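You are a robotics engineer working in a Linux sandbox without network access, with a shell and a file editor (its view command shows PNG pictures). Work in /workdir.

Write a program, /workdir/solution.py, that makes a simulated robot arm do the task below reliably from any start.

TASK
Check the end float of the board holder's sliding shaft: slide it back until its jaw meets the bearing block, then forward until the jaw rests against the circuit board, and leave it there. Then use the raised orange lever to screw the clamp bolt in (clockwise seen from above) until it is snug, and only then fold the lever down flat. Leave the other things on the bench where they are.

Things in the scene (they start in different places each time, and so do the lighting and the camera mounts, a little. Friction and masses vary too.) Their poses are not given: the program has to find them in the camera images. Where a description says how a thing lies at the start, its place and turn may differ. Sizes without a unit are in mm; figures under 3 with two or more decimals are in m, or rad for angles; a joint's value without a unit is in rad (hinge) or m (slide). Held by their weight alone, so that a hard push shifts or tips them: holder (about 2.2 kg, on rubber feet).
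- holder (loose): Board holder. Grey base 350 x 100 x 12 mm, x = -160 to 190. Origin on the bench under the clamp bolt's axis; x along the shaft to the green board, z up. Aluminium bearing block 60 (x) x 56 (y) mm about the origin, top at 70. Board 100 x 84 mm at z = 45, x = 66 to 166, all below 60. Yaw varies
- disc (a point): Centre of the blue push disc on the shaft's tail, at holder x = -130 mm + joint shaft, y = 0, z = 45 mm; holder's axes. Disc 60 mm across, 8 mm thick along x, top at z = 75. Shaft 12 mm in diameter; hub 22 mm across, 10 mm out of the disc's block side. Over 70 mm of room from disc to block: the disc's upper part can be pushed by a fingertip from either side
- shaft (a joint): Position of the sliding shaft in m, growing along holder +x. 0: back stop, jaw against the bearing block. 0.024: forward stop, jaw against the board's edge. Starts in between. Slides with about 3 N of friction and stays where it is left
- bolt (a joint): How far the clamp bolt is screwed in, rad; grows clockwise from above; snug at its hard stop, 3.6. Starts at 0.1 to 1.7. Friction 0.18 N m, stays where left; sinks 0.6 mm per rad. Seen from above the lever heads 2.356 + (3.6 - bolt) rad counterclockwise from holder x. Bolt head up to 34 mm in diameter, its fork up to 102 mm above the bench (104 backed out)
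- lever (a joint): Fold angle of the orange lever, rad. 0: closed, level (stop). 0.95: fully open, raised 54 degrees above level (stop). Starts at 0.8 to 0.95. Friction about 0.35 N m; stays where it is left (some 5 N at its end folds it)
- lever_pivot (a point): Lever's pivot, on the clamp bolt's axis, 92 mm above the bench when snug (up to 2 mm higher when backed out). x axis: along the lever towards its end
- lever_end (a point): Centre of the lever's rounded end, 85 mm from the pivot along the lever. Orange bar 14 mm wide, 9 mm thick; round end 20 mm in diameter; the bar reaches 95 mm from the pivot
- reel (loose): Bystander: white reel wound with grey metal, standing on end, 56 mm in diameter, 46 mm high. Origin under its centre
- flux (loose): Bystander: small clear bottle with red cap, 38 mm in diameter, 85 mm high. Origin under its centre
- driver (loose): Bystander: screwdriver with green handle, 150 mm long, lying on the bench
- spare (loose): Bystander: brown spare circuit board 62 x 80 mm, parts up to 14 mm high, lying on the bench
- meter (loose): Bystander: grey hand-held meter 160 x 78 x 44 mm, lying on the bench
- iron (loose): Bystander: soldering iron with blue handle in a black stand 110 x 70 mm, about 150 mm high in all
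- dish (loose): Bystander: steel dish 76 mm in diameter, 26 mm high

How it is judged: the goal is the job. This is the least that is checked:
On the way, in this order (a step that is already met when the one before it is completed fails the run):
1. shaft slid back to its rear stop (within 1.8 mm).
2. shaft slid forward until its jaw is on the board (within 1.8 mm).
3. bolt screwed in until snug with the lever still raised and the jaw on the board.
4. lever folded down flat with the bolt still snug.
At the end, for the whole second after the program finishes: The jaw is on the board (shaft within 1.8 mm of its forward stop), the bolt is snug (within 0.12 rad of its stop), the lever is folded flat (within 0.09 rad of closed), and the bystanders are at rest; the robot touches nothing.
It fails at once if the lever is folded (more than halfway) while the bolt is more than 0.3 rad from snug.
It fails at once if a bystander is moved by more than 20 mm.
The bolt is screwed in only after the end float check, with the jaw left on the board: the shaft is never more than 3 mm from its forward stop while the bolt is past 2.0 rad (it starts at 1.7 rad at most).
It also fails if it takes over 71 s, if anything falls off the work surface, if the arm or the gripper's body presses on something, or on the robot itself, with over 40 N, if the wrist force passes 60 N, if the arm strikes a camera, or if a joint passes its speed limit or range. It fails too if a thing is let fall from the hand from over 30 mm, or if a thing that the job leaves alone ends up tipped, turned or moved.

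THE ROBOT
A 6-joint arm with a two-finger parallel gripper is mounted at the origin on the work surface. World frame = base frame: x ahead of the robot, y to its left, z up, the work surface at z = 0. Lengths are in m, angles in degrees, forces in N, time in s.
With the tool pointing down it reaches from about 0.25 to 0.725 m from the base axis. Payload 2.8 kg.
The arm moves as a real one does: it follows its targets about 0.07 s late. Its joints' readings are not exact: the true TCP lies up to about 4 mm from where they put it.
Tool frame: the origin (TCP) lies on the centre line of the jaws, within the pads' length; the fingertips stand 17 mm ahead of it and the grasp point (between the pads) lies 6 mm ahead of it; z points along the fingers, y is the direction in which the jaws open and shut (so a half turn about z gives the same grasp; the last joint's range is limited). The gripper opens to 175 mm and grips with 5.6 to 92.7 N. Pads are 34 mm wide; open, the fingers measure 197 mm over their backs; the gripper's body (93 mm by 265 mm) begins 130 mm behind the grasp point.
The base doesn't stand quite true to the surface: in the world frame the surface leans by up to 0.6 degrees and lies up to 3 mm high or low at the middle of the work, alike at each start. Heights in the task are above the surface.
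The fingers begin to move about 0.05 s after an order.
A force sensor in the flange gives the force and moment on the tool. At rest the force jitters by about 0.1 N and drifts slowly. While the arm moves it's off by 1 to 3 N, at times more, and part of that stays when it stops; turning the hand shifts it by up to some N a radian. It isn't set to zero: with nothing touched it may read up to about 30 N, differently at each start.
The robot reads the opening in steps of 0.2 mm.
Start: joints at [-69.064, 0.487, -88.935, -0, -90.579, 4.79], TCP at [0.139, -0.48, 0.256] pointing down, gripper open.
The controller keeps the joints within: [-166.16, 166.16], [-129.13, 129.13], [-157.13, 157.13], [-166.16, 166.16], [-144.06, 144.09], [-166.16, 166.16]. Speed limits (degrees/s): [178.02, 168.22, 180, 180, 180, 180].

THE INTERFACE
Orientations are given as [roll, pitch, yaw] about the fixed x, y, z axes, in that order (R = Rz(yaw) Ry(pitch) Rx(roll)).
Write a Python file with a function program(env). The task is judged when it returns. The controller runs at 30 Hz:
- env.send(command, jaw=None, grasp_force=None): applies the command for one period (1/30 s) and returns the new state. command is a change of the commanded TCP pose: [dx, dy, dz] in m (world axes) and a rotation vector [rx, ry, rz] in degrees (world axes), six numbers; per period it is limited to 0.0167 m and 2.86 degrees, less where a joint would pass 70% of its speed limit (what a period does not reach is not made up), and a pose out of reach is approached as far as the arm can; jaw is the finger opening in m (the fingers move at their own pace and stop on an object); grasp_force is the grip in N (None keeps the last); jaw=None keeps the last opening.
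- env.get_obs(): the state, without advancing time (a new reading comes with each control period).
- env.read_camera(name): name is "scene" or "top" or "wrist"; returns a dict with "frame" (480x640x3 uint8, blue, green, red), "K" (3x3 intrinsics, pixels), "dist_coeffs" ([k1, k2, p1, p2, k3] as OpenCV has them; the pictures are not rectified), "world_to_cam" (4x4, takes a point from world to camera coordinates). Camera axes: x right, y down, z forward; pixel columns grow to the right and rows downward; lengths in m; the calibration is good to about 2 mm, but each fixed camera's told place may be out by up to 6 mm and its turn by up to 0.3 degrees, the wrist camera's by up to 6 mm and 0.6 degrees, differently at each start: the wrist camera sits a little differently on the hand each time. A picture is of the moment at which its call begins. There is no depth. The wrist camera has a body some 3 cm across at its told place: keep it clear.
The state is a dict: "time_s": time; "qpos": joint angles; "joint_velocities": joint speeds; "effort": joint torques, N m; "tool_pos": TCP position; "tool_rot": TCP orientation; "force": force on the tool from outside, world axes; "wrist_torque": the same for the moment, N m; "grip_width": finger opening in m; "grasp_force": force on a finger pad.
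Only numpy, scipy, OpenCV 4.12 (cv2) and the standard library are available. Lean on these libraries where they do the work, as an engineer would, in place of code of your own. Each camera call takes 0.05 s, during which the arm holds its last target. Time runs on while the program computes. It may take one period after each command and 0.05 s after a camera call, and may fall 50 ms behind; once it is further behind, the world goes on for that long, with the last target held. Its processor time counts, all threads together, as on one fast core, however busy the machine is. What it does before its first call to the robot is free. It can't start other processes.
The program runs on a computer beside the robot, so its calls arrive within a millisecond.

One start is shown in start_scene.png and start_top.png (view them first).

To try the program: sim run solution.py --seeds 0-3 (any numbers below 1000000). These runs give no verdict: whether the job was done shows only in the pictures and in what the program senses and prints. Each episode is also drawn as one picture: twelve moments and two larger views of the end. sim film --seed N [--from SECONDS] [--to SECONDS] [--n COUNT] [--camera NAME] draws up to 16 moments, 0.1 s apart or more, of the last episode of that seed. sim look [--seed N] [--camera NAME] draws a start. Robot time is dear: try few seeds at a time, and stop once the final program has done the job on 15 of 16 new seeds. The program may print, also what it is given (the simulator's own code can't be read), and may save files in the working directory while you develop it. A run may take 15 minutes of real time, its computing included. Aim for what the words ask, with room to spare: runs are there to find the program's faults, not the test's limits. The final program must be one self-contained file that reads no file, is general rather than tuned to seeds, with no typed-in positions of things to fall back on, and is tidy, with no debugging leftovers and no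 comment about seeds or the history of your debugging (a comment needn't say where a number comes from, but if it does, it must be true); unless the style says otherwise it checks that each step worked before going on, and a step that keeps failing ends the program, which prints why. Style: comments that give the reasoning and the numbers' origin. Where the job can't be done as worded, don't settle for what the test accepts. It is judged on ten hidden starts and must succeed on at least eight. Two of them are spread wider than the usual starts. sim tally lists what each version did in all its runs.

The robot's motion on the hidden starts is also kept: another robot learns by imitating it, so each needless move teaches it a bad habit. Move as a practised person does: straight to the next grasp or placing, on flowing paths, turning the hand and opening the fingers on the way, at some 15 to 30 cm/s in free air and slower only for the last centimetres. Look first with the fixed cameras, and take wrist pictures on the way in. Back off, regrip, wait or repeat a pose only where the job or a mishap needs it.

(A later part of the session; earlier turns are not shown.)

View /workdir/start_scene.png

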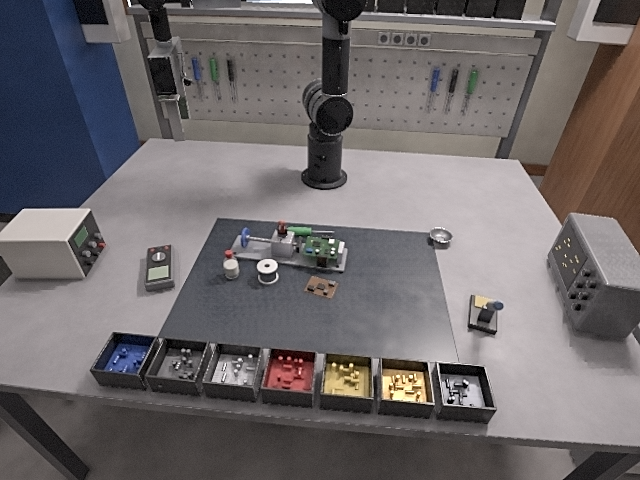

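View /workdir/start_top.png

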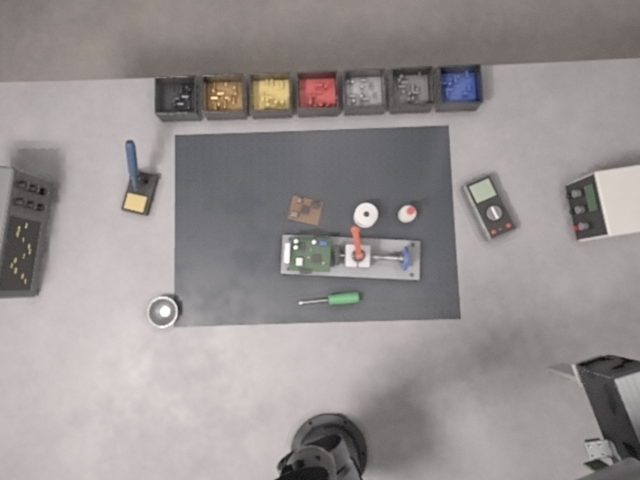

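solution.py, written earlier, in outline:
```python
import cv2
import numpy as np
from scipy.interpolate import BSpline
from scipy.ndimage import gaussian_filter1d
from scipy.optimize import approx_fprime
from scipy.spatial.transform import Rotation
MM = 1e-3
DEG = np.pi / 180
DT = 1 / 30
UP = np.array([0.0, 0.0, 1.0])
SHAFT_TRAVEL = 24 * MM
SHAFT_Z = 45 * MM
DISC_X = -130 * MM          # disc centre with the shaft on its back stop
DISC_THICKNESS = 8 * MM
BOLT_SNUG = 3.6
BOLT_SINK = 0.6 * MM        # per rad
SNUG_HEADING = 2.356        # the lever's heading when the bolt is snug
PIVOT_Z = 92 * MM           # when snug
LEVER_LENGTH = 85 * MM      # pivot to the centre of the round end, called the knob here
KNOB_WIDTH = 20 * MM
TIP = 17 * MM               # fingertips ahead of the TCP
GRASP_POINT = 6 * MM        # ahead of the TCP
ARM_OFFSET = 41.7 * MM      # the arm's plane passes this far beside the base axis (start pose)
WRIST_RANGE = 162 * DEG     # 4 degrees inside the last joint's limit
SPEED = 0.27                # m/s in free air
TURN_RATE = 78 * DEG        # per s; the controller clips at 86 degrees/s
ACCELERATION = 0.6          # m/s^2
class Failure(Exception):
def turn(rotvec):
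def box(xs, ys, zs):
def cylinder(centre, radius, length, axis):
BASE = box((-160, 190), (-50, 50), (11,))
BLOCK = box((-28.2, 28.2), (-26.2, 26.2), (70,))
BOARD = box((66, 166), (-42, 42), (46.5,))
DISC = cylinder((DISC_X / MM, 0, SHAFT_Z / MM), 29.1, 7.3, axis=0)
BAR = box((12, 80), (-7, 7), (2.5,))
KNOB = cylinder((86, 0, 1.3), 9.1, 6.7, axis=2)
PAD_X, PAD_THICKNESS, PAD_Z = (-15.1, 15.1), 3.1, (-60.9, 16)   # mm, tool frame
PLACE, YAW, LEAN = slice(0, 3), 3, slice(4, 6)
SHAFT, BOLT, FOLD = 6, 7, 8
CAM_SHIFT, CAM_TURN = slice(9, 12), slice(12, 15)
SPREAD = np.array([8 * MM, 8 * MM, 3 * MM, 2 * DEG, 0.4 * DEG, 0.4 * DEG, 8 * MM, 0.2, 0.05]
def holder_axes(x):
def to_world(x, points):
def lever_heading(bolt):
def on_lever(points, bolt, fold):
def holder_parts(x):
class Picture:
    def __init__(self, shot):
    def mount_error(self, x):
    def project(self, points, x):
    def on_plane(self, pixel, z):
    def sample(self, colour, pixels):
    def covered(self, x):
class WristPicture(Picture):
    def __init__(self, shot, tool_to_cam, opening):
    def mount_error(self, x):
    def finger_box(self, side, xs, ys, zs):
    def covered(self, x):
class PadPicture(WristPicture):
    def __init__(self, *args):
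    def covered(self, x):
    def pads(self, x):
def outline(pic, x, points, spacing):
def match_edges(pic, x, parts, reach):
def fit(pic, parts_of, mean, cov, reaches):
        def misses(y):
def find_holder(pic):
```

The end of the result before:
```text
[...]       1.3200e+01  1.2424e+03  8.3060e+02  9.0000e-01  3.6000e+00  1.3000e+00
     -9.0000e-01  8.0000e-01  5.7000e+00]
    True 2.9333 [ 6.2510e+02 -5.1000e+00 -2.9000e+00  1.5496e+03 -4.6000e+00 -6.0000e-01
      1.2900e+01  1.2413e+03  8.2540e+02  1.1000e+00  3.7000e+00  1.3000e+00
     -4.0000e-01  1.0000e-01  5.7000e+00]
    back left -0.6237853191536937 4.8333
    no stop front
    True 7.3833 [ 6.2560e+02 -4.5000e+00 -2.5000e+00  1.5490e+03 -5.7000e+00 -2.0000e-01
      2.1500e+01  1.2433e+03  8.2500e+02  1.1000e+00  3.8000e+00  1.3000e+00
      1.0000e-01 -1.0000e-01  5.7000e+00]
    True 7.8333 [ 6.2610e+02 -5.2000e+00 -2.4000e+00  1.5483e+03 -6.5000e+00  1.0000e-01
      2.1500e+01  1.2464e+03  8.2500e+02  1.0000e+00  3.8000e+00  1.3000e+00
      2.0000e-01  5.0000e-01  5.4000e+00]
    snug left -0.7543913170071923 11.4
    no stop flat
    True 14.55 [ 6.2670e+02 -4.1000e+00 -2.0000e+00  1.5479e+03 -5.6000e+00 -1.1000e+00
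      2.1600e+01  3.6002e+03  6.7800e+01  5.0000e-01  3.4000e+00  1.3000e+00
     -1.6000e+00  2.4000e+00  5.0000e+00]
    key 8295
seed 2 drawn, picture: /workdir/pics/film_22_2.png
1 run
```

```bash
cd /workdir; cat > lg.py <<'E'
import pickle,sys,numpy as np
np.set_printoptions(precision=2,suppress=True,linewidth=200,formatter={'float':lambda v:f'{v:7.2f}'})
import solution as S
L=pickle.load(open(f'data/run_{sys.argv[1]}.pkl','rb')); t0,t1,st=float(sys.argv[2]),float(sys.argv[3]),int(sys.argv[4])
x=L['x'][min(3,len(L['x'])-1)][2]; A=S.holder_axes(x)
lg=L['log']; free=[o for o in lg if o['where']=='glide']
def des(y):
    c,s=np.cos(np.radians(y)),np.sin(np.radians(y)); return np.array([[1,0,0,c,-s],[0,1,0,s,c],[0,0,1,0,0]])
b=np.linalg.lstsq(np.vstack([des(o['tool_rot'][2]) for o in free]),np.concatenate([o['force'] for o in free]),rcond=None)[0]
P=np.array(L['shots'][0][1]['tool_pos']); i=0
for o in lg:
    P=P+o['cmd'][:3]
    if t0<=o['time_s']<=t1:
        i+=1
        if i%st: continue
        F=o['force']-des(o['tool_rot'][2])@b; y=np.radians(o['tool_rot'][2]); R=S.turn([0,0,y])
        print(f"{o['time_s']:.2f} {o['where'][:6]:6s}",(o['tool_pos']-x[:3])@A*1e3,'lag',(P-o['tool_pos'])@R*1e3,f"{o['tool_rot'][2]:.1f}",'F',F@R,'M',o['wrist_torque']@R,f"{o['grip_width']*1e3:.1f} {o['grasp_force']:.1f}")
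E
python lg.py 8295 3.2 6.7 1; python lg.py 8295 8.2 13.6 2
```

View /workdir/pics/film_22_2.png

```text
3.20 glide  [-115.53    0.04  106.78] lag [  -0.79   -1.68  -10.09] -1.0 F [  -0.74   -0.21   -0.07] M [   0.44   -0.02   -0.01] 36.0 0.0
3.23 glide  [-115.69    0.41  102.02] lag [  -0.45   -1.51   -8.73] -1.1 F [   0.31   -1.84   -0.98] M [   0.42   -0.03   -0.01] 36.0 0.0
3.27 glide  [-115.91    0.66   97.77] lag [  -0.21   -1.28   -7.32] -1.1 F [  -0.46   -0.22   -0.96] M [   0.43   -0.03   -0.01] 36.0 0.0
3.30 glide  [-116.11    0.84   94.08] lag [  -0.05   -1.07   -5.99] -1.1 F [   0.45   -0.82   -0.41] M [   0.42   -0.04   -0.01] 36.0 0.0
3.33 glide  [-116.34    0.96   90.98] lag [   0.07   -0.83   -4.87] -1.1 F [   0.71   -0.40   -0.46] M [   0.44   -0.05   -0.01] 36.0 0.0
3.37 glide  [-116.53    1.00   88.47] lag [   0.10   -0.63   -3.99] -1.1 F [   0.07   -0.06   -0.37] M [   0.42   -0.04   -0.01] 36.0 0.0
3.40 glide  [-116.71    1.00   86.45] lag [   0.09   -0.44   -3.34] -1.2 F [   0.20    0.13   -0.41] M [   0.42   -0.05    0.00] 36.0 0.0
3.43 glide  [-116.86    0.95   84.85] lag [   0.04   -0.29   -2.88] -1.2 F [   0.03    0.52   -0.37] M [   0.43   -0.04   -0.01] 36.0 0.0
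3.47 glide  [-116.99    0.84   83.61] lag [  -0.07   -0.15   -2.59] -1.2 F [  -0.43    0.12   -0.01] M [   0.42   -0.04   -0.02] 36.0 0.0
3.50 glide  [-117.10    0.75   82.61] lag [  -0.16   -0.03   -2.38] -1.2 F [   0.06   -0.05    0.30] M [   0.42   -0.05   -0.00] 36.0 0.0
3.53 glide  [-117.18    0.66   81.81] lag [  -0.25    0.04   -2.24] -1.2 F [   1.04    0.10    0.13] M [   0.43   -0.04   -0.01] 36.0 0.0
3.57 glide  [-117.25    0.62   81.12] lag [  -0.30    0.11   -1.84] -1.2 F [   0.02    0.34    0.20] M [   0.42   -0.04   -0.00] 36.0 0.0
3.60 pinch  [-117.30    0.62   80.60] lag [  -0.30    0.17   -1.32] -1.2 F [   0.14    0.03    0.58] M [   0.42   -0.06    0.01] 36.0 0.0
3.63 pinch  [-117.32    0.67   80.27] lag [  -0.25    0.19   -0.98] -1.2 F [   0.23    0.16    0.24] M [   0.43   -0.05   -0.01] 35.0 0.0
3.67 pinch  [-117.34    0.69   80.16] lag [  -0.23    0.21   -0.88] -1.2 F [   0.35   -0.11    0.56] M [   0.41   -0.04   -0.00] 30.5 0.0
3.70 pinch  [-117.38    0.68   80.16] lag [  -0.24    0.25   -0.87] -1.2 F [   0.01   -0.02    0.82] M [   0.42   -0.05   -0.00] 24.0 0.0
3.73 pinch  [-117.38    0.67   80.14] lag [  -0.25    0.25   -0.86] -1.2 F [   0.12   -0.12    0.61] M [   0.44   -0.05   -0.01] 16.5 0.0
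3.77 pinch  [-117.39    0.66   80.15] lag [  -0.26    0.26   -0.87] -1.2 F [  -0.13    0.07    0.72] M [   0.43   -0.05   -0.00] 9.0 0.0
3.80 pinch  [-117.42    0.65   80.15] lag [  -0.26    0.29   -0.87] -1.2 F [   0.25   -0.08    0.73] M [   0.27   -0.02   -0.11] 8.0 15.0
3.83 pinch  [-117.42    0.66   80.14] lag [  -0.26    0.30   -0.86] -1.2 F [   0.08    0.39    0.48] M [   0.40   -0.04   -0.11] 8.0 15.0
3.87 drive_ [-117.42    0.67   80.14] lag [  -0.26   -0.04   -0.86] -1.2 F [   0.34    0.09    0.68] M [   0.41   -0.04   -0.10] 8.0 15.0
3.90 drive_ [-117.45    0.66   80.15] lag [  -0.26   -0.68   -0.87] -1.2 F [   0.38    2.46    0.54] M [   0.98   -0.12   -0.11] 8.0 15.0
3.93 drive_ [-117.63    0.68   80.12] lag [  -0.24   -1.50   -0.84] -1.2 F [   1.27    3.64    1.55] M [   1.20   -0.30   -0.13] 8.0 15.0
3.97 drive_ [-118.10    0.69   80.08] lag [  -0.23   -2.36   -0.79] -1.2 F [   1.55    4.00    5.49] M [   1.29   -0.43   -0.16] 8.0 15.0
4.00 drive_ [-118.92    0.73   80.01] lag [  -0.19   -2.88   -0.72] -1.2 F [   2.95    4.86   10.45] M [   1.33   -0.68   -0.18] 8.0 15.0
4.03 drive_ [-120.07    0.74   80.01] lag [  -0.18   -2.94   -0.72] -1.2 F [   3.37    3.61    9.47] M [   1.31   -0.66   -0.17] 8.0 15.0
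4.07 drive_ [-121.36    0.75   80.03] lag [  -0.17   -2.66   -0.74] -1.2 F [   3.32    3.26    8.20] M [   1.25   -0.54   -0.17] 8.0 15.0
4.10 drive_ [-122.68    0.76   80.03] lag [  -0.16   -2.19   -0.74] -1.2 F [   1.77    2.99    9.79] M [   1.24   -0.37   -0.15] 8.0 15.0
4.13 drive_ [-123.86    0.75   80.02] lag [  -0.16   -1.70   -0.74] -1.2 F [   0.05    3.13   11.13] M [   1.24   -0.07   -0.14] 8.0 15.0
4.17 drive_ [-124.89    0.74   80.01] lag [  -0.18   -1.26   -0.74] -1.2 F [  -1.95    3.28   11.46] M [   1.21    0.19   -0.11] 8.0 15.0
4.20 drive_ [-125.72    0.74   80.00] lag [  -0.17   -0.92   -0.73] -1.2 F [  -1.87    3.44   12.67] M [   1.21    0.40   -0.12] 8.0 15.0
4.23 drive_ [-126.40    0.73   80.00] lag [  -0.18   -0.65   -0.73] -1.2 F [  -2.48    3.49   13.01] M [   1.21    0.56   -0.12] 8.0 15.0
4.27 drive_ [-126.93    0.73   80.00] lag [  -0.18   -0.46   -0.73] -1.2 F [  -1.73    3.62   12.89] M [   1.21    0.67   -0.10] 8.0 15.0
4.30 drive_ [-127.35    0.73   80.00] lag [  -0.18   -0.31   -0.74] -1.2 F [  -2.11    3.33   13.08] M [   1.21    0.78   -0.10] 8.0 15.0
4.33 drive_ [-127.69    0.72   80.00] lag [  -0.19   -0.21   -0.74] -1.2 F [  -2.17    3.56   13.26] M [   1.20    0.86   -0.10] 8.0 15.0
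4.37 drive_ [-127.96    0.73   79.99] lag [  -0.18   -0.14   -0.73] -1.2 F [  -2.93    3.43   13.38] M [   1.21    0.94   -0.09] 8.0 15.0
4.40 drive_ [-128.20    0.74   79.98] lag [  -0.17   -0.11   -0.72] -1.2 F [  -2.99    3.79   13.35] M [   1.21    1.00   -0.09] 8.0 15.0
4.43 drive_ [-128.40    0.72   80.00] lag [  -0.19   -0.10   -0.74] -1.2 F [  -3.11    3.70   13.79] M [   1.21    1.07   -0.10] 8.0 15.0
4.47 drive_ [-128.57    0.71   80.00] lag [  -0.19   -0.13   -0.74] -1.2 F [  -3.44    4.20   13.93] M [   1.21    1.13   -0.10] 8.0 15.0
4.50 drive_ [-128.75    0.74   80.00] lag [  -0.17   -0.15   -0.74] -1.2 F [  -3.08    4.51   14.04] M [   1.21    1.00   -0.10] 8.0 15.0
4.53 drive_ [-128.93    0.73   80.01] lag [  -0.18   -0.17   -0.75] -1.2 F [  -3.37    4.10   13.88] M [   1.22    1.03   -0.11] 8.0 15.0
4.57 drive_ [-129.12    0.73   80.00] lag [  -0.18   -0.18   -0.74] -1.2 F [  -2.95    4.03   13.80] M [   1.21    1.02   -0.11] 8.0 15.0
4.60 drive_ [-129.31    0.73   80.01] lag [  -0.18   -0.19   -0.75] -1.2 F [  -2.99    3.90   13.99] M [   1.23    1.03   -0.11] 8.0 15.0
4.63 drive_ [-129.50    0.73   80.00] lag [  -0.17   -0.20   -0.74] -1.2 F [  -3.08    3.89   13.83] M [   1.22    1.04   -0.11] 8.0 15.0
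4.67 drive_ [-129.69    0.73   80.00] lag [  -0.17   -0.21   -0.74] -1.2 F [  -2.92    3.91   14.06] M [   1.22    1.03   -0.12] 8.0 15.0
4.70 drive_ [-129.89    0.74   79.99] lag [  -0.17   -0.21   -0.74] -1.2 F [  -3.31    3.55   14.17] M [   1.23    1.04   -0.10] 8.0 15.0
4.73 drive_ [-130.10    0.74   79.99] lag [  -0.16   -0.20   -0.73] -1.2 F [  -2.71    3.87   14.36] M [   1.22    1.04   -0.11] 8.0 15.0
4.77 drive_ [-130.29    0.75   80.00] lag [  -0.16   -0.21   -0.75] -1.2 F [  -3.03    4.14   13.75] M [   1.22    1.05   -0.12] 8.0 15.0
4.80 drive_ [-130.39    0.75   79.99] lag [  -0.16   -0.31   -0.74] -1.2 F [  -2.65    7.88   13.73] M [   2.33    0.94   -0.12] 8.0 15.0
4.83 drive_ [-130.43    0.75   79.99] lag [  -0.16   -0.48   -0.73] -1.2 F [  -2.16    9.74   13.94] M [   2.84    0.89   -0.14] 8.0 15.0
4.87 drive_ [-130.42    0.75   79.99] lag [  -0.16   -0.15   -0.73] -1.2 F [  -2.55    9.71   13.90] M [   2.85    0.93   -0.14] 8.0 15.0
4.90 drive_ [-130.41    0.75   79.98] lag [  -0.15    0.51   -0.73] -1.2 F [  -2.79    9.81   13.86] M [   2.85    0.90   -0.14] 8.0 15.0
4.93 drive_ [-130.42    0.74   79.98] lag [  -0.16    1.52   -0.73] -1.2 F [  -2.32    9.55   14.20] M [   2.85    0.91   -0.12] 8.0 15.0
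4.97 drive_ [-130.42    0.75   79.98] lag [  -0.16    2.85   -0.74] -1.2 F [  -2.53    9.33   14.08] M [   2.80    0.92   -0.12] 8.0 15.0
5.00 drive_ [-130.37    0.72   80.00] lag [  -0.19    4.13   -0.77] -1.3 F [  -3.89    2.44   13.68] M [   0.82    1.23   -0.05] 8.0 15.0
5.03 drive_ [-130.27    0.71   80.02] lag [  -0.21    5.37   -0.78] -1.3 F [  -5.42   -1.99   12.80] M [  -0.42    1.50    0.02] 8.0 15.0
5.07 drive_ [-130.04    0.69   80.02] lag [  -0.23    6.47   -0.79] -1.3 F [  -6.01   -3.37   13.19] M [  -0.56    1.69    0.07] 8.0 15.0
5.10 drive_ [-129.35    0.68   79.95] lag [  -0.25    7.11   -0.72] -1.4 F [  -5.44   -3.49   18.06] M [  -0.51    1.74    0.10] 8.0 15.0
5.13 drive_ [-128.39    0.64   79.92] lag [  -0.29    7.49   -0.69] -1.4 F [  -6.97   -3.57   20.43] M [  -0.51    1.92    0.12] 8.0 15.0
5.17 drive_ [-127.23    0.63   79.92] lag [  -0.31    7.66   -0.69] -1.4 F [  -7.16   -3.57   19.76] M [  -0.51    1.93    0.13] 8.0 15.0
5.20 drive_ [-125.95    0.64   79.92] lag [  -0.30    7.72   -0.69] -1.4 F [  -5.84   -2.81   18.73] M [  -0.51    1.62    0.13] 8.0 15.0
5.23 drive_ [-124.61    0.64   79.93] lag [  -0.29    7.71   -0.70] -1.4 F [  -4.43   -2.90   18.15] M [  -0.50    1.20    0.13] 8.0 15.0
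5.27 drive_ [-123.24    0.66   79.94] lag [  -0.28    7.67   -0.70] -1.4 F [  -2.62   -3.19   17.19] M [  -0.49    0.77    0.12] 8.0 15.0
5.30 drive_ [-121.87    0.67   79.95] lag [  -0.27    7.63   -0.71] -1.4 F [  -1.86   -2.63   15.43] M [  -0.52    0.36    0.12] 8.0 15.0
5.33 drive_ [-120.49    0.67   79.96] lag [  -0.27    7.45   -0.72] -1.4 F [  -0.84   -2.92   14.84] M [  -0.50    0.13    0.12] 8.0 15.0
5.37 drive_ [-119.15    0.66   79.95] lag [  -0.28    7.11   -0.70] -1.4 F [  -1.46   -2.29   15.02] M [  -0.49    0.18    0.10] 8.0 15.0
5.40 drive_ [-117.95    0.65   79.95] lag [  -0.29    6.73   -0.70] -1.4 F [  -1.43   -2.04   15.71] M [  -0.47    0.19    0.10] 8.0 15.0
5.43 drive_ [-116.85    0.62   79.95] lag [  -0.32    6.32   -0.70] -1.4 F [  -1.23   -2.07   15.83] M [  -0.44    0.17    0.08] 8.0 15.0
5.47 drive_ [-115.95    0.62   79.95] lag [  -0.32    5.99   -0.69] -1.4 F [  -1.07   -2.74   15.37] M [  -0.44    0.18    0.07] 8.0 15.0
5.50 drive_ [-115.21    0.61   79.96] lag [  -0.33    5.73   -0.70] -1.4 F [  -1.73   -2.85   15.22] M [  -0.43    0.17    0.07] 8.0 15.0
5.53 drive_ [-114.60    0.60   79.94] lag [  -0.34    5.52   -0.68] -1.4 F [  -1.56   -2.49   15.55] M [  -0.43    0.16    0.07] 8.0 15.0
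5.57 drive_ [-114.10    0.60   79.94] lag [  -0.34    5.36   -0.67] -1.4 F [  -1.13   -2.46   15.48] M [  -0.43    0.17    0.08] 8.0 15.0
5.60 drive_ [-113.72    0.60   79.94] lag [  -0.34    5.25   -0.67] -1.4 F [  -1.05   -2.24   15.47] M [  -0.42    0.17    0.06] 8.0 15.0
5.63 drive_ [-113.41    0.60   79.94] lag [  -0.35    5.18   -0.67] -1.4 F [  -1.26   -2.74   15.64] M [  -0.43    0.17    0.08] 8.0 15.0
5.67 drive_ [-113.15    0.60   79.93] lag [  -0.34    5.11   -0.66] -1.4 F [  -0.82   -3.10   15.24] M [  -0.43    0.17    0.08] 8.0 15.0
5.70 drive_ [-112.93    0.59   79.93] lag [  -0.35    5.09   -0.66] -1.4 F [  -0.66   -2.88   15.95] M [  -0.43    0.18    0.08] 8.0 15.0
5.73 drive_ [-112.74    0.59   79.92] lag [  -0.35    5.11   -0.65] -1.4 F [  -0.73   -2.97   15.86] M [  -0.43    0.17    0.09] 8.0 15.0
5.77 drive_ [-112.57    0.59   79.93] lag [  -0.35    5.14   -0.66] -1.4 F [  -0.85   -3.38   16.09] M [  -0.44    0.16    0.09] 8.0 15.0
5.80 drive_ [-112.39    0.59   79.93] lag [  -0.36    5.16   -0.67] -1.4 F [  -0.72   -3.10   15.82] M [  -0.44    0.16    0.08] 8.0 15.0
5.83 drive_ [-112.21    0.59   79.94] lag [  -0.36    5.18   -0.67] -1.4 F [  -0.82   -2.89   16.09] M [  -0.43    0.17    0.09] 8.0 15.0
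5.87 drive_ [-112.03    0.58   79.93] lag [  -0.37    5.20   -0.67] -1.4 F [  -1.03   -3.41   15.83] M [  -0.45    0.15    0.10] 8.0 15.0
5.90 drive_ [-111.83    0.58   79.94] lag [  -0.37    5.20   -0.67] -1.4 F [  -0.94   -2.90   15.84] M [  -0.45    0.16    0.09] 8.0 15.0
5.93 drive_ [-111.65    0.58   79.93] lag [  -0.36    5.21   -0.66] -1.4 F [  -1.17   -3.16   15.70] M [  -0.45    0.15    0.09] 8.0 15.0
5.97 drive_ [-111.45    0.57   79.94] lag [  -0.37    5.21   -0.67] -1.4 F [  -1.19   -2.86   15.76] M [  -0.44    0.14    0.09] 8.0 15.0
6.00 drive_ [-111.25    0.58   79.93] lag [  -0.37    5.21   -0.66] -1.4 F [  -0.84   -2.81   15.60] M [  -0.44    0.15    0.10] 8.0 15.0
6.03 drive_ [-111.05    0.56   79.94] lag [  -0.38    5.22   -0.67] -1.4 F [  -1.18   -2.32   16.02] M [  -0.44    0.15    0.10] 8.0 15.0
6.07 drive_ [-110.84    0.57   79.93] lag [  -0.38    5.20   -0.66] -1.4 F [  -1.06   -2.67   15.94] M [  -0.43    0.15    0.11] 8.0 15.0
6.10 drive_ [-110.65    0.58   79.92] lag [  -0.37    5.22   -0.65] -1.4 F [  -0.82   -2.51   15.58] M [  -0.43    0.15    0.10] 8.0 15.0
6.13 drive_ [-110.45    0.57   79.93] lag [  -0.38    5.21   -0.65] -1.4 F [  -0.79   -2.68   15.52] M [  -0.43    0.14    0.09] 8.0 15.0
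6.17 drive_ [-110.26    0.56   79.94] lag [  -0.39    5.22   -0.67] -1.4 F [  -0.73   -2.76   15.63] M [  -0.44    0.16    0.10] 8.0 15.0
6.20 drive_ [-110.06    0.55   79.94] lag [  -0.39    5.22   -0.66] -1.4 F [  -0.22   -2.50   15.36] M [  -0.44    0.15    0.09] 8.0 15.0
6.23 drive_ [-109.84    0.56   79.93] lag [  -0.39    5.20   -0.65] -1.4 F [  -0.55   -2.90   15.47] M [  -0.44    0.15    0.12] 8.0 15.0
6.27 drive_ [-109.65    0.57   79.92] lag [  -0.38    5.22   -0.64] -1.4 F [  -0.23   -3.34   15.63] M [  -0.43    0.14    0.10] 8.0 15.0
6.30 drive_ [-109.45    0.56   79.92] lag [  -0.39    5.22   -0.65] -1.4 F [   0.02   -3.10   15.18] M [  -0.42    0.15    0.10] 8.0 15.0
6.33 drive_ [-109.25    0.56   79.91] lag [  -0.39    5.21   -0.64] -1.4 F [  -0.24   -3.08   15.22] M [  -0.43    0.14    0.10] 8.0 15.0
6.37 drive_ [-109.04    0.56   79.92] lag [  -0.39    5.21   -0.64] -1.4 F [  -0.42   -2.68   15.43] M [  -0.42    0.14    0.09] 8.0 15.0
6.40 drive_ [-108.84    0.56   79.92] lag [  -0.39    5.21   -0.64] -1.4 F [  -0.94   -3.31   15.35] M [  -0.44    0.13    0.10] 8.0 15.0
6.43 drive_ [-108.65    0.55   79.92] lag [  -0.40    5.22   -0.65] -1.4 F [  -0.32   -3.16   15.42] M [  -0.43    0.13    0.10] 8.0 15.0
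6.47 releas [-108.45    0.54   79.94] lag [  -0.41    5.02   -0.67] -1.4 F [  -0.62   -2.71   15.49] M [  -0.43    0.12    0.10] 8.0 15.0
6.50 releas [-108.18    0.63   79.71] lag [  -0.32    4.75   -0.43] -1.4 F [   0.51    0.25    0.64] M [   0.53   -0.10   -0.01] 9.0 0.0
6.53 releas [-107.99    0.99   79.30] lag [   0.05    4.56   -0.02] -1.4 F [   1.22   -0.42    1.38] M [   0.44   -0.07   -0.01] 13.4 0.0
6.57 releas [-107.78    1.47   78.81] lag [   0.52    4.36    0.47] -1.4 F [  -0.22    0.00   -1.35] M [   0.42    0.02   -0.00] 19.9 0.0
6.60 glide  [-107.53    1.73   78.54] lag [   0.78    4.11    1.41] -1.4 F [  -0.75   -0.86   -0.33] M [   0.42   -0.03   -0.01] 27.4 0.0
6.63 glide  [-107.23    1.78   78.46] lag [   0.83    3.81    2.82] -1.4 F [  -0.80   -0.10   -0.39] M [   0.43   -0.01   -0.01] 33.7 0.0
6.67 glide  [-106.91    1.71   78.55] lag [   0.77    3.49    4.74] -1.3 F [  -0.79   -0.21   -1.12] M [   0.45   -0.02   -0.01] 36.8 0.0
6.70 glide  [-106.50    1.67   79.03] lag [   0.73    3.07    6.92] -1.3 F [   1.40    0.18   -1.46] M [   0.44   -0.16   -0.01] 38.5 0.0
8.23 glide  [   0.03  -57.31  168.60] lag [   0.36   -0.25   -3.88] -1.4 F [  -0.24    0.23   -0.02] M [   0.43   -0.06   -0.01] 39.9 0.0
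8.30 glide  [  -0.16  -57.56  165.92] lag [   0.11   -0.04   -2.99] -1.4 F [  -0.18    0.71   -0.01] M [   0.42   -0.05   -0.00] 39.9 0.0
8.37 glide  [  -0.29  -57.73  164.06] lag [  -0.05    0.09   -2.22] -1.4 F [  -0.19    0.32   -0.00] M [   0.43   -0.07   -0.02] 39.9 0.0
8.43 pinch  [  -0.34  -57.73  162.95] lag [  -0.05    0.15   -1.11] -1.4 F [   0.37   -0.07   -0.24] M [   0.43   -0.04    0.00] 39.1 0.0
8.50 pinch  [  -0.38  -57.74  162.71] lag [  -0.07    0.19   -0.86] -1.4 F [   0.67    0.14   -0.05] M [   0.44   -0.06    0.01] 28.0 0.0
8.57 pinch  [  -0.48  -57.81  162.72] lag [  -0.14    0.29   -0.88] -1.5 F [   0.93   -2.06    0.74] M [  -0.19   -0.12    0.00] 19.6 8.0
8.63 drive_ [  -0.66  -57.81  162.71] lag [  -0.13    0.13   -0.87] -1.5 F [   0.64   -2.10    0.67] M [  -0.08   -0.14    0.02] 19.6 8.0
8.70 drive_ [  -1.02  -57.80  162.70] lag [  -0.15   -1.18   -0.87] -2.1 F [   0.69   -0.70    0.56] M [   0.19   -0.10    0.08] 19.6 8.0
8.77 drive_ [  -2.29  -57.80  162.67] lag [  -0.23   -2.91   -0.86] -3.8 F [  -0.18    1.15   -0.22] M [   0.67   -0.01    0.17] 19.6 8.0
8.83 drive_ [  -4.96  -57.84  162.36] lag [  -0.51   -4.59   -0.58] -6.8 F [   0.13    0.42    4.39] M [   0.69   -0.23    0.16] 19.6 8.0
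8.90 drive_ [  -8.98  -57.94  161.70] lag [  -1.11   -5.33    0.03] -10.9 F [   2.54    2.93    8.56] M [   0.94   -0.58    0.13] 19.6 8.0
8.97 drive_ [ -13.67  -57.44  161.14] lag [  -1.53   -5.39    0.54] -15.5 F [   2.58    1.73    7.95] M [   0.93   -0.79    0.14] 19.6 8.0
9.03 drive_ [ -18.38  -56.22  160.97] lag [  -1.64   -5.31    0.66] -20.1 F [   2.02    2.18    8.10] M [   0.97   -0.75    0.12] 19.6 8.0
9.10 drive_ [ -22.88  -54.52  160.94] lag [  -1.61   -5.28    0.64] -24.7 F [   2.56    1.55    8.62] M [   0.98   -0.69    0.13] 19.6 8.0
9.17 drive_ [ -27.17  -52.48  160.92] lag [  -1.58   -5.31    0.61] -29.4 F [   3.86    0.98    7.52] M [   0.98   -0.67    0.15] 19.6 8.0
9.23 drive_ [ -31.27  -50.12  160.89] lag [  -1.56   -5.36    0.59] -34.0 F [   2.77    3.66    7.59] M [   0.94   -0.67    0.16] 19.6 8.0
9.30 drive_ [ -35.15  -47.44  160.85] lag [  -1.52   -5.41    0.58] -38.7 F [   3.52    2.18    8.39] M [   0.91   -0.68    0.18] 19.6 8.0
9.37 drive_ [ -38.81  -44.46  160.84] lag [  -1.49   -5.47    0.54] -43.3 F [   2.26    2.62    8.76] M [   0.91   -0.69    0.17] 19.6 8.0
9.43 drive_ [ -42.22  -41.19  160.81] lag [  -1.45   -5.52    0.52] -47.9 F [   2.85    4.45    9.83] M [   0.87   -0.69    0.21] 19.6 8.0
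9.50 drive_ [ -45.34  -37.65  160.78] lag [  -1.40   -5.56    0.49] -52.6 F [   3.77    1.18    7.55] M [   0.88   -0.71    0.19] 19.6 8.0
9.57 drive_ [ -48.18  -33.88  160.76] lag [  -1.36   -5.60    0.47] -57.2 F [   4.14    3.08    8.33] M [   0.86   -0.72    0.21] 19.6 8.0
9.63 drive_ [ -50.70  -29.87  160.73] lag [  -1.31   -5.63    0.45] -61.9 F [   4.39    1.16    8.08] M [   0.83   -0.76    0.24] 19.6 8.0
9.70 drive_ [ -52.89  -25.69  160.71] lag [  -1.26   -5.66    0.41] -66.5 F [   4.89    2.49    9.32] M [   0.81   -0.78    0.23] 19.6 8.0
9.77 drive_ [ -54.75  -21.34  160.70] lag [  -1.21   -5.69    0.38] -71.1 F [   3.97    1.63    7.95] M [   0.81   -0.80    0.24] 19.6 8.0
9.83 drive_ [ -56.23  -16.85  160.66] lag [  -1.16   -5.70    0.37] -75.8 F [   3.71    2.73    8.00] M [   0.84   -0.85    0.22] 19.6 8.0
9.90 drive_ [ -57.36  -12.28  160.62] lag [  -1.11   -5.74    0.35] -80.4 F [   4.10    1.75    8.98] M [   0.83   -0.88    0.24] 19.6 8.0
9.97 drive_ [ -58.09   -7.61  160.60] lag [  -1.04   -5.75    0.32] -85.1 F [   4.78    1.47   10.77] M [   0.83   -0.92    0.24] 19.6 8.0
10.03 drive_ [ -58.47   -2.88  160.58] lag [  -0.99   -5.73    0.29] -89.7 F [   2.23    1.20   10.13] M [   0.83   -0.96    0.22] 19.6 8.0
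10.10 drive_ [ -58.46    1.88  160.55] lag [  -0.94   -5.71    0.27] -94.3 F [   4.07    2.64    8.39] M [   0.85   -0.89    0.25] 19.6 8.0
10.17 drive_ [ -58.37    6.68  160.40] lag [  -1.20   -5.66    0.36] -99.0 F [   1.72    2.36    7.50] M [   0.83   -0.31    0.23] 19.6 8.0
10.23 drive_ [ -58.24   11.47  160.06] lag [  -1.80   -5.70    0.65] -103.7 F [  -0.73    0.93    4.24] M [   0.80    0.65    0.23] 19.6 8.0
10.30 drive_ [ -57.66   16.14  159.59] lag [  -2.31   -5.86    1.06] -108.4 F [  -3.02    2.85    1.26] M [   0.71    0.99    0.23] 19.6 8.0
10.37 drive_ [ -56.36   20.62  159.36] lag [  -2.45   -6.05    1.24] -113.1 F [  -2.05    1.58    3.17] M [   0.71    0.88    0.23] 19.6 8.0
10.43 drive_ [ -54.55   24.90  159.34] lag [  -2.39   -6.25    1.21] -117.7 F [  -2.67    0.63    3.49] M [   0.61    0.86    0.25] 19.6 8.0
10.50 drive_ [ -52.38   28.95  159.37] lag [  -2.24   -5.92    1.14] -122.3 F [  -2.73    0.55    3.26] M [   0.60    0.76    0.24] 19.6 8.0
10.57 drive_ [ -50.15   32.39  159.46] lag [  -2.03   -4.81    1.02] -126.1 F [  -3.21    0.69    0.57] M [   0.58    0.82    0.23] 19.6 8.0
10.63 drive_ [ -48.33   34.75  159.53] lag [  -1.83   -3.90    0.94] -128.9 F [  -2.85    0.86   -0.35] M [   0.58    0.74    0.22] 19.6 8.0
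10.70 drive_ [ -47.07   36.34  159.53] lag [  -1.75   -3.30    0.92] -130.9 F [  -3.99    0.56    1.85] M [   0.56    0.59    0.23] 19.6 8.0
10.77 drive_ [ -46.22   37.44  159.47] lag [  -1.75   -2.92    0.97] -132.3 F [  -1.90    1.13    2.44] M [   0.53    0.48    0.24] 19.6 8.0
10.83 drive_ [ -45.58   38.19  159.45] lag [  -1.73   -2.62    0.99] -133.3 F [  -0.70    1.20    2.96] M [   0.53    0.44    0.25] 19.6 8.0
10.90 drive_ [ -44.87   38.76  159.58] lag [  -1.57   -2.20    0.86] -134.0 F [  -1.42    1.47    2.74] M [   0.62    0.41    0.22] 19.6 8.0
10.97 drive_ [ -44.13   39.15  159.81] lag [  -1.28   -1.82    0.62] -134.4 F [  -1.40    1.44    0.97] M [   0.77    0.33    0.19] 19.6 8.0
11.03 drive_ [ -43.44   39.49  160.02] lag [  -0.99   -1.51    0.41] -134.8 F [  -0.65    2.64    0.10] M [   0.90    0.24    0.16] 19.6 8.0
11.10 drive_ [ -42.83   39.82  160.19] lag [  -0.78   -1.25    0.25] -135.2 F [  -0.54    2.19   -0.60] M [   1.02    0.18    0.14] 19.6 8.0
11.17 drive_ [ -42.30   40.14  160.31] lag [  -0.61   -1.06    0.12] -135.6 F [  -0.63    2.48   -1.29] M [   1.13    0.16    0.13] 19.6 8.0
11.23 drive_ [ -41.82   40.44  160.42] lag [  -0.48   -0.91    0.01] -135.9 F [  -0.38    2.85   -2.04] M [   1.20    0.13    0.11] 19.6 8.0
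11.30 drive_ [ -41.40   40.74  160.50] lag [  -0.38   -0.80   -0.08] -136.3 F [  -0.59    2.98   -2.27] M [   1.24    0.16    0.11] 19.6 8.0
11.37 drive_ [ -41.01   41.01  160.58] lag [  -0.30   -0.74   -0.16] -136.7 F [  -0.30    3.87   -3.25] M [   1.28    0.18    0.10] 19.6 8.0
11.43 drive_ [ -40.66   41.28  160.63] lag [  -0.00    0.46   -0.42] -137.0 F [  -1.00    2.64   -3.39] M [   1.28    0.20    0.11] 19.6 8.0
11.50 drive_ [ -40.68   41.20  160.61] lag [   1.26    0.40   -1.55] -136.5 F [   0.82    3.84   -1.38] M [   1.30   -0.11    0.04] 19.6 8.0
11.57 drive_ [ -41.00   41.73  159.94] lag [   2.78    0.54   -2.99] -136.3 F [   3.43    4.02    5.86] M [   1.43   -0.93   -0.01] 19.6 8.0
11.63 drive_ [ -42.10   42.79  158.45] lag [   4.19    0.51   -4.69] -136.2 F [   2.24    2.75    9.33] M [   1.20   -0.76    0.03] 19.6 8.0
11.70 drive_ [ -43.98   44.52  155.71] lag [   5.02    0.41   -6.09] -136.1 F [   1.38    2.69    8.88] M [   1.07   -0.50    0.10] 19.6 8.0
11.77 drive_ [ -46.25   46.87  151.72] lag [   4.85    0.47   -6.43] -136.1 F [   0.74    2.43    8.53] M [   1.07   -0.37    0.10] 19.6 8.0
11.83 drive_ [ -48.51   49.23  147.23] lag [   4.41    0.54   -6.47] -136.1 F [   1.52    3.46    7.36] M [   1.04   -0.30    0.10] 19.6 8.0
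11.90 drive_ [ -50.54   51.35  142.59] lag [   4.01    0.60   -6.51] -136.1 F [   1.60    2.57    7.51] M [   1.01   -0.33    0.10] 19.6 8.0
11.97 drive_ [ -52.38   53.24  137.81] lag [   3.62    0.64   -6.58] -136.1 F [   0.77    2.06    7.36] M [   1.00   -0.38    0.11] 19.6 8.0
12.03 drive_ [ -53.97   54.90  132.93] lag [   3.25    0.69   -6.67] -136.1 F [   1.67    2.90    6.16] M [   0.98   -0.45    0.10] 19.6 8.0
12.10 drive_ [ -55.36   56.35  127.90] lag [   2.85    0.73   -6.73] -136.1 F [   1.60    2.07    5.34] M [   0.97   -0.50    0.10] 19.6 8.0
12.17 drive_ [ -56.52   57.48  123.06] lag [   2.52    0.72   -7.07] -136.1 F [   0.78    1.74    4.18] M [   0.90   -0.52    0.11] 19.6 8.0
12.23 drive_ [ -57.44   58.28  118.60] lag [   2.24    0.63   -7.59] -136.1 F [   1.75    3.82    5.74] M [   0.85   -0.59    0.11] 19.6 8.0
12.30 drive_ [ -58.10   58.84  114.63] lag [   1.85    0.56   -7.27] -136.2 F [   2.36    2.24    5.59] M [   0.84   -0.66    0.08] 19.6 8.0
12.37 drive_ [ -58.56   59.22  111.13] lag [   1.50    0.51   -6.33] -136.2 F [   2.66    1.13    5.13] M [   0.81   -0.76    0.09] 19.6 8.0
12.43 drive_ [ -58.98   59.45  108.02] lag [   1.16    0.36   -4.99] -136.2 F [   2.60    1.31    5.06] M [   0.67   -0.61    0.11] 19.6 8.0
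12.50 drive_ [ -59.34   59.55  105.51] lag [   0.89    0.17   -3.71] -136.2 F [   1.76    1.80    4.11] M [   0.52   -0.31    0.11] 19.6 8.0
12.57 drive_ [ -59.62   59.60  103.65] lag [   0.68    0.01   -2.71] -136.2 F [   0.04    0.58    3.94] M [   0.35   -0.05    0.11] 19.6 8.0
12.63 drive_ [ -59.81   59.62  102.38] lag [   0.55   -0.11   -2.03] -136.2 F [   0.02    0.14    4.59] M [   0.22    0.18    0.10] 19.6 8.0
12.70 drive_ [ -59.95   59.62  101.55] lag [   0.46   -0.22   -1.63] -136.2 F [  -0.81   -0.11    5.13] M [   0.10    0.37    0.11] 19.6 8.0
12.77 drive_ [ -60.05   59.63  100.98] lag [   0.38   -0.28   -1.46] -136.2 F [  -2.06   -1.01    4.74] M [   0.04    0.53    0.12] 19.6 8.0
12.83 drive_ [ -60.08   59.67  100.50] lag [   0.34   -0.27   -1.38] -136.3 F [  -2.02   -1.26    5.00] M [   0.05    0.53    0.11] 19.6 8.0
12.90 drive_ [ -60.12   59.69  100.03] lag [   0.31   -0.29   -1.31] -136.3 F [  -2.16   -1.33    4.58] M [   0.04    0.62    0.11] 19.6 8.0
12.97 drive_ [ -60.17   59.71   99.55] lag [   0.26   -0.31   -1.23] -136.3 F [  -2.40   -0.76    4.86] M [   0.05    0.69    0.11] 19.6 8.0
13.03 drive_ [ -60.20   59.75   99.09] lag [   0.21   -0.31   -1.17] -136.3 F [  -2.94   -0.90    4.26] M [   0.03    0.76    0.10] 19.6 8.0
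13.10 drive_ [ -60.23   59.77   98.64] lag [   0.17   -0.31   -1.12] -136.3 F [  -3.20   -1.01    4.77] M [   0.05    0.81    0.10] 19.6 8.0
13.17 drive_ [ -60.24   59.78   98.22] lag [   0.15   -0.31   -1.10] -136.3 F [  -3.14   -0.95    5.02] M [   0.04    0.86    0.11] 19.6 8.0
13.23 drive_ [ -60.27   59.80   97.80] lag [   0.11   -0.32   -1.08] -136.3 F [  -3.27   -1.25    4.50] M [   0.04    0.92    0.11] 19.6 8.0
13.30 drive_ [ -60.28   59.82   97.39] lag [   0.09   -0.31   -1.07] -136.3 F [  -3.25   -1.49    4.93] M [   0.06    0.92    0.10] 19.6 8.0
13.37 drive_ [ -60.29   59.84   96.97] lag [   0.05   -0.30   -1.05] -136.3 F [  -3.36   -1.04    4.54] M [   0.06    0.93    0.10] 19.6 8.0
13.43 drive_ [ -60.30   59.85   96.57] lag [   0.04   -0.30   -1.05] -136.3 F [  -3.14   -0.98    4.55] M [   0.07    0.96    0.10] 19.6 8.0
13.50 releas [ -60.31   59.87   96.16] lag [   0.01   -0.30   -0.84] -136.3 F [  -3.47   -0.75    4.71] M [   0.08    0.98    0.09] 19.6 8.0
13.57 releas [ -60.42   60.28   95.63] lag [  -0.37   -0.08   -0.31] -136.3 F [   0.15   -0.76    0.68] M [   0.32    0.01    0.09] 25.1 0.0
```

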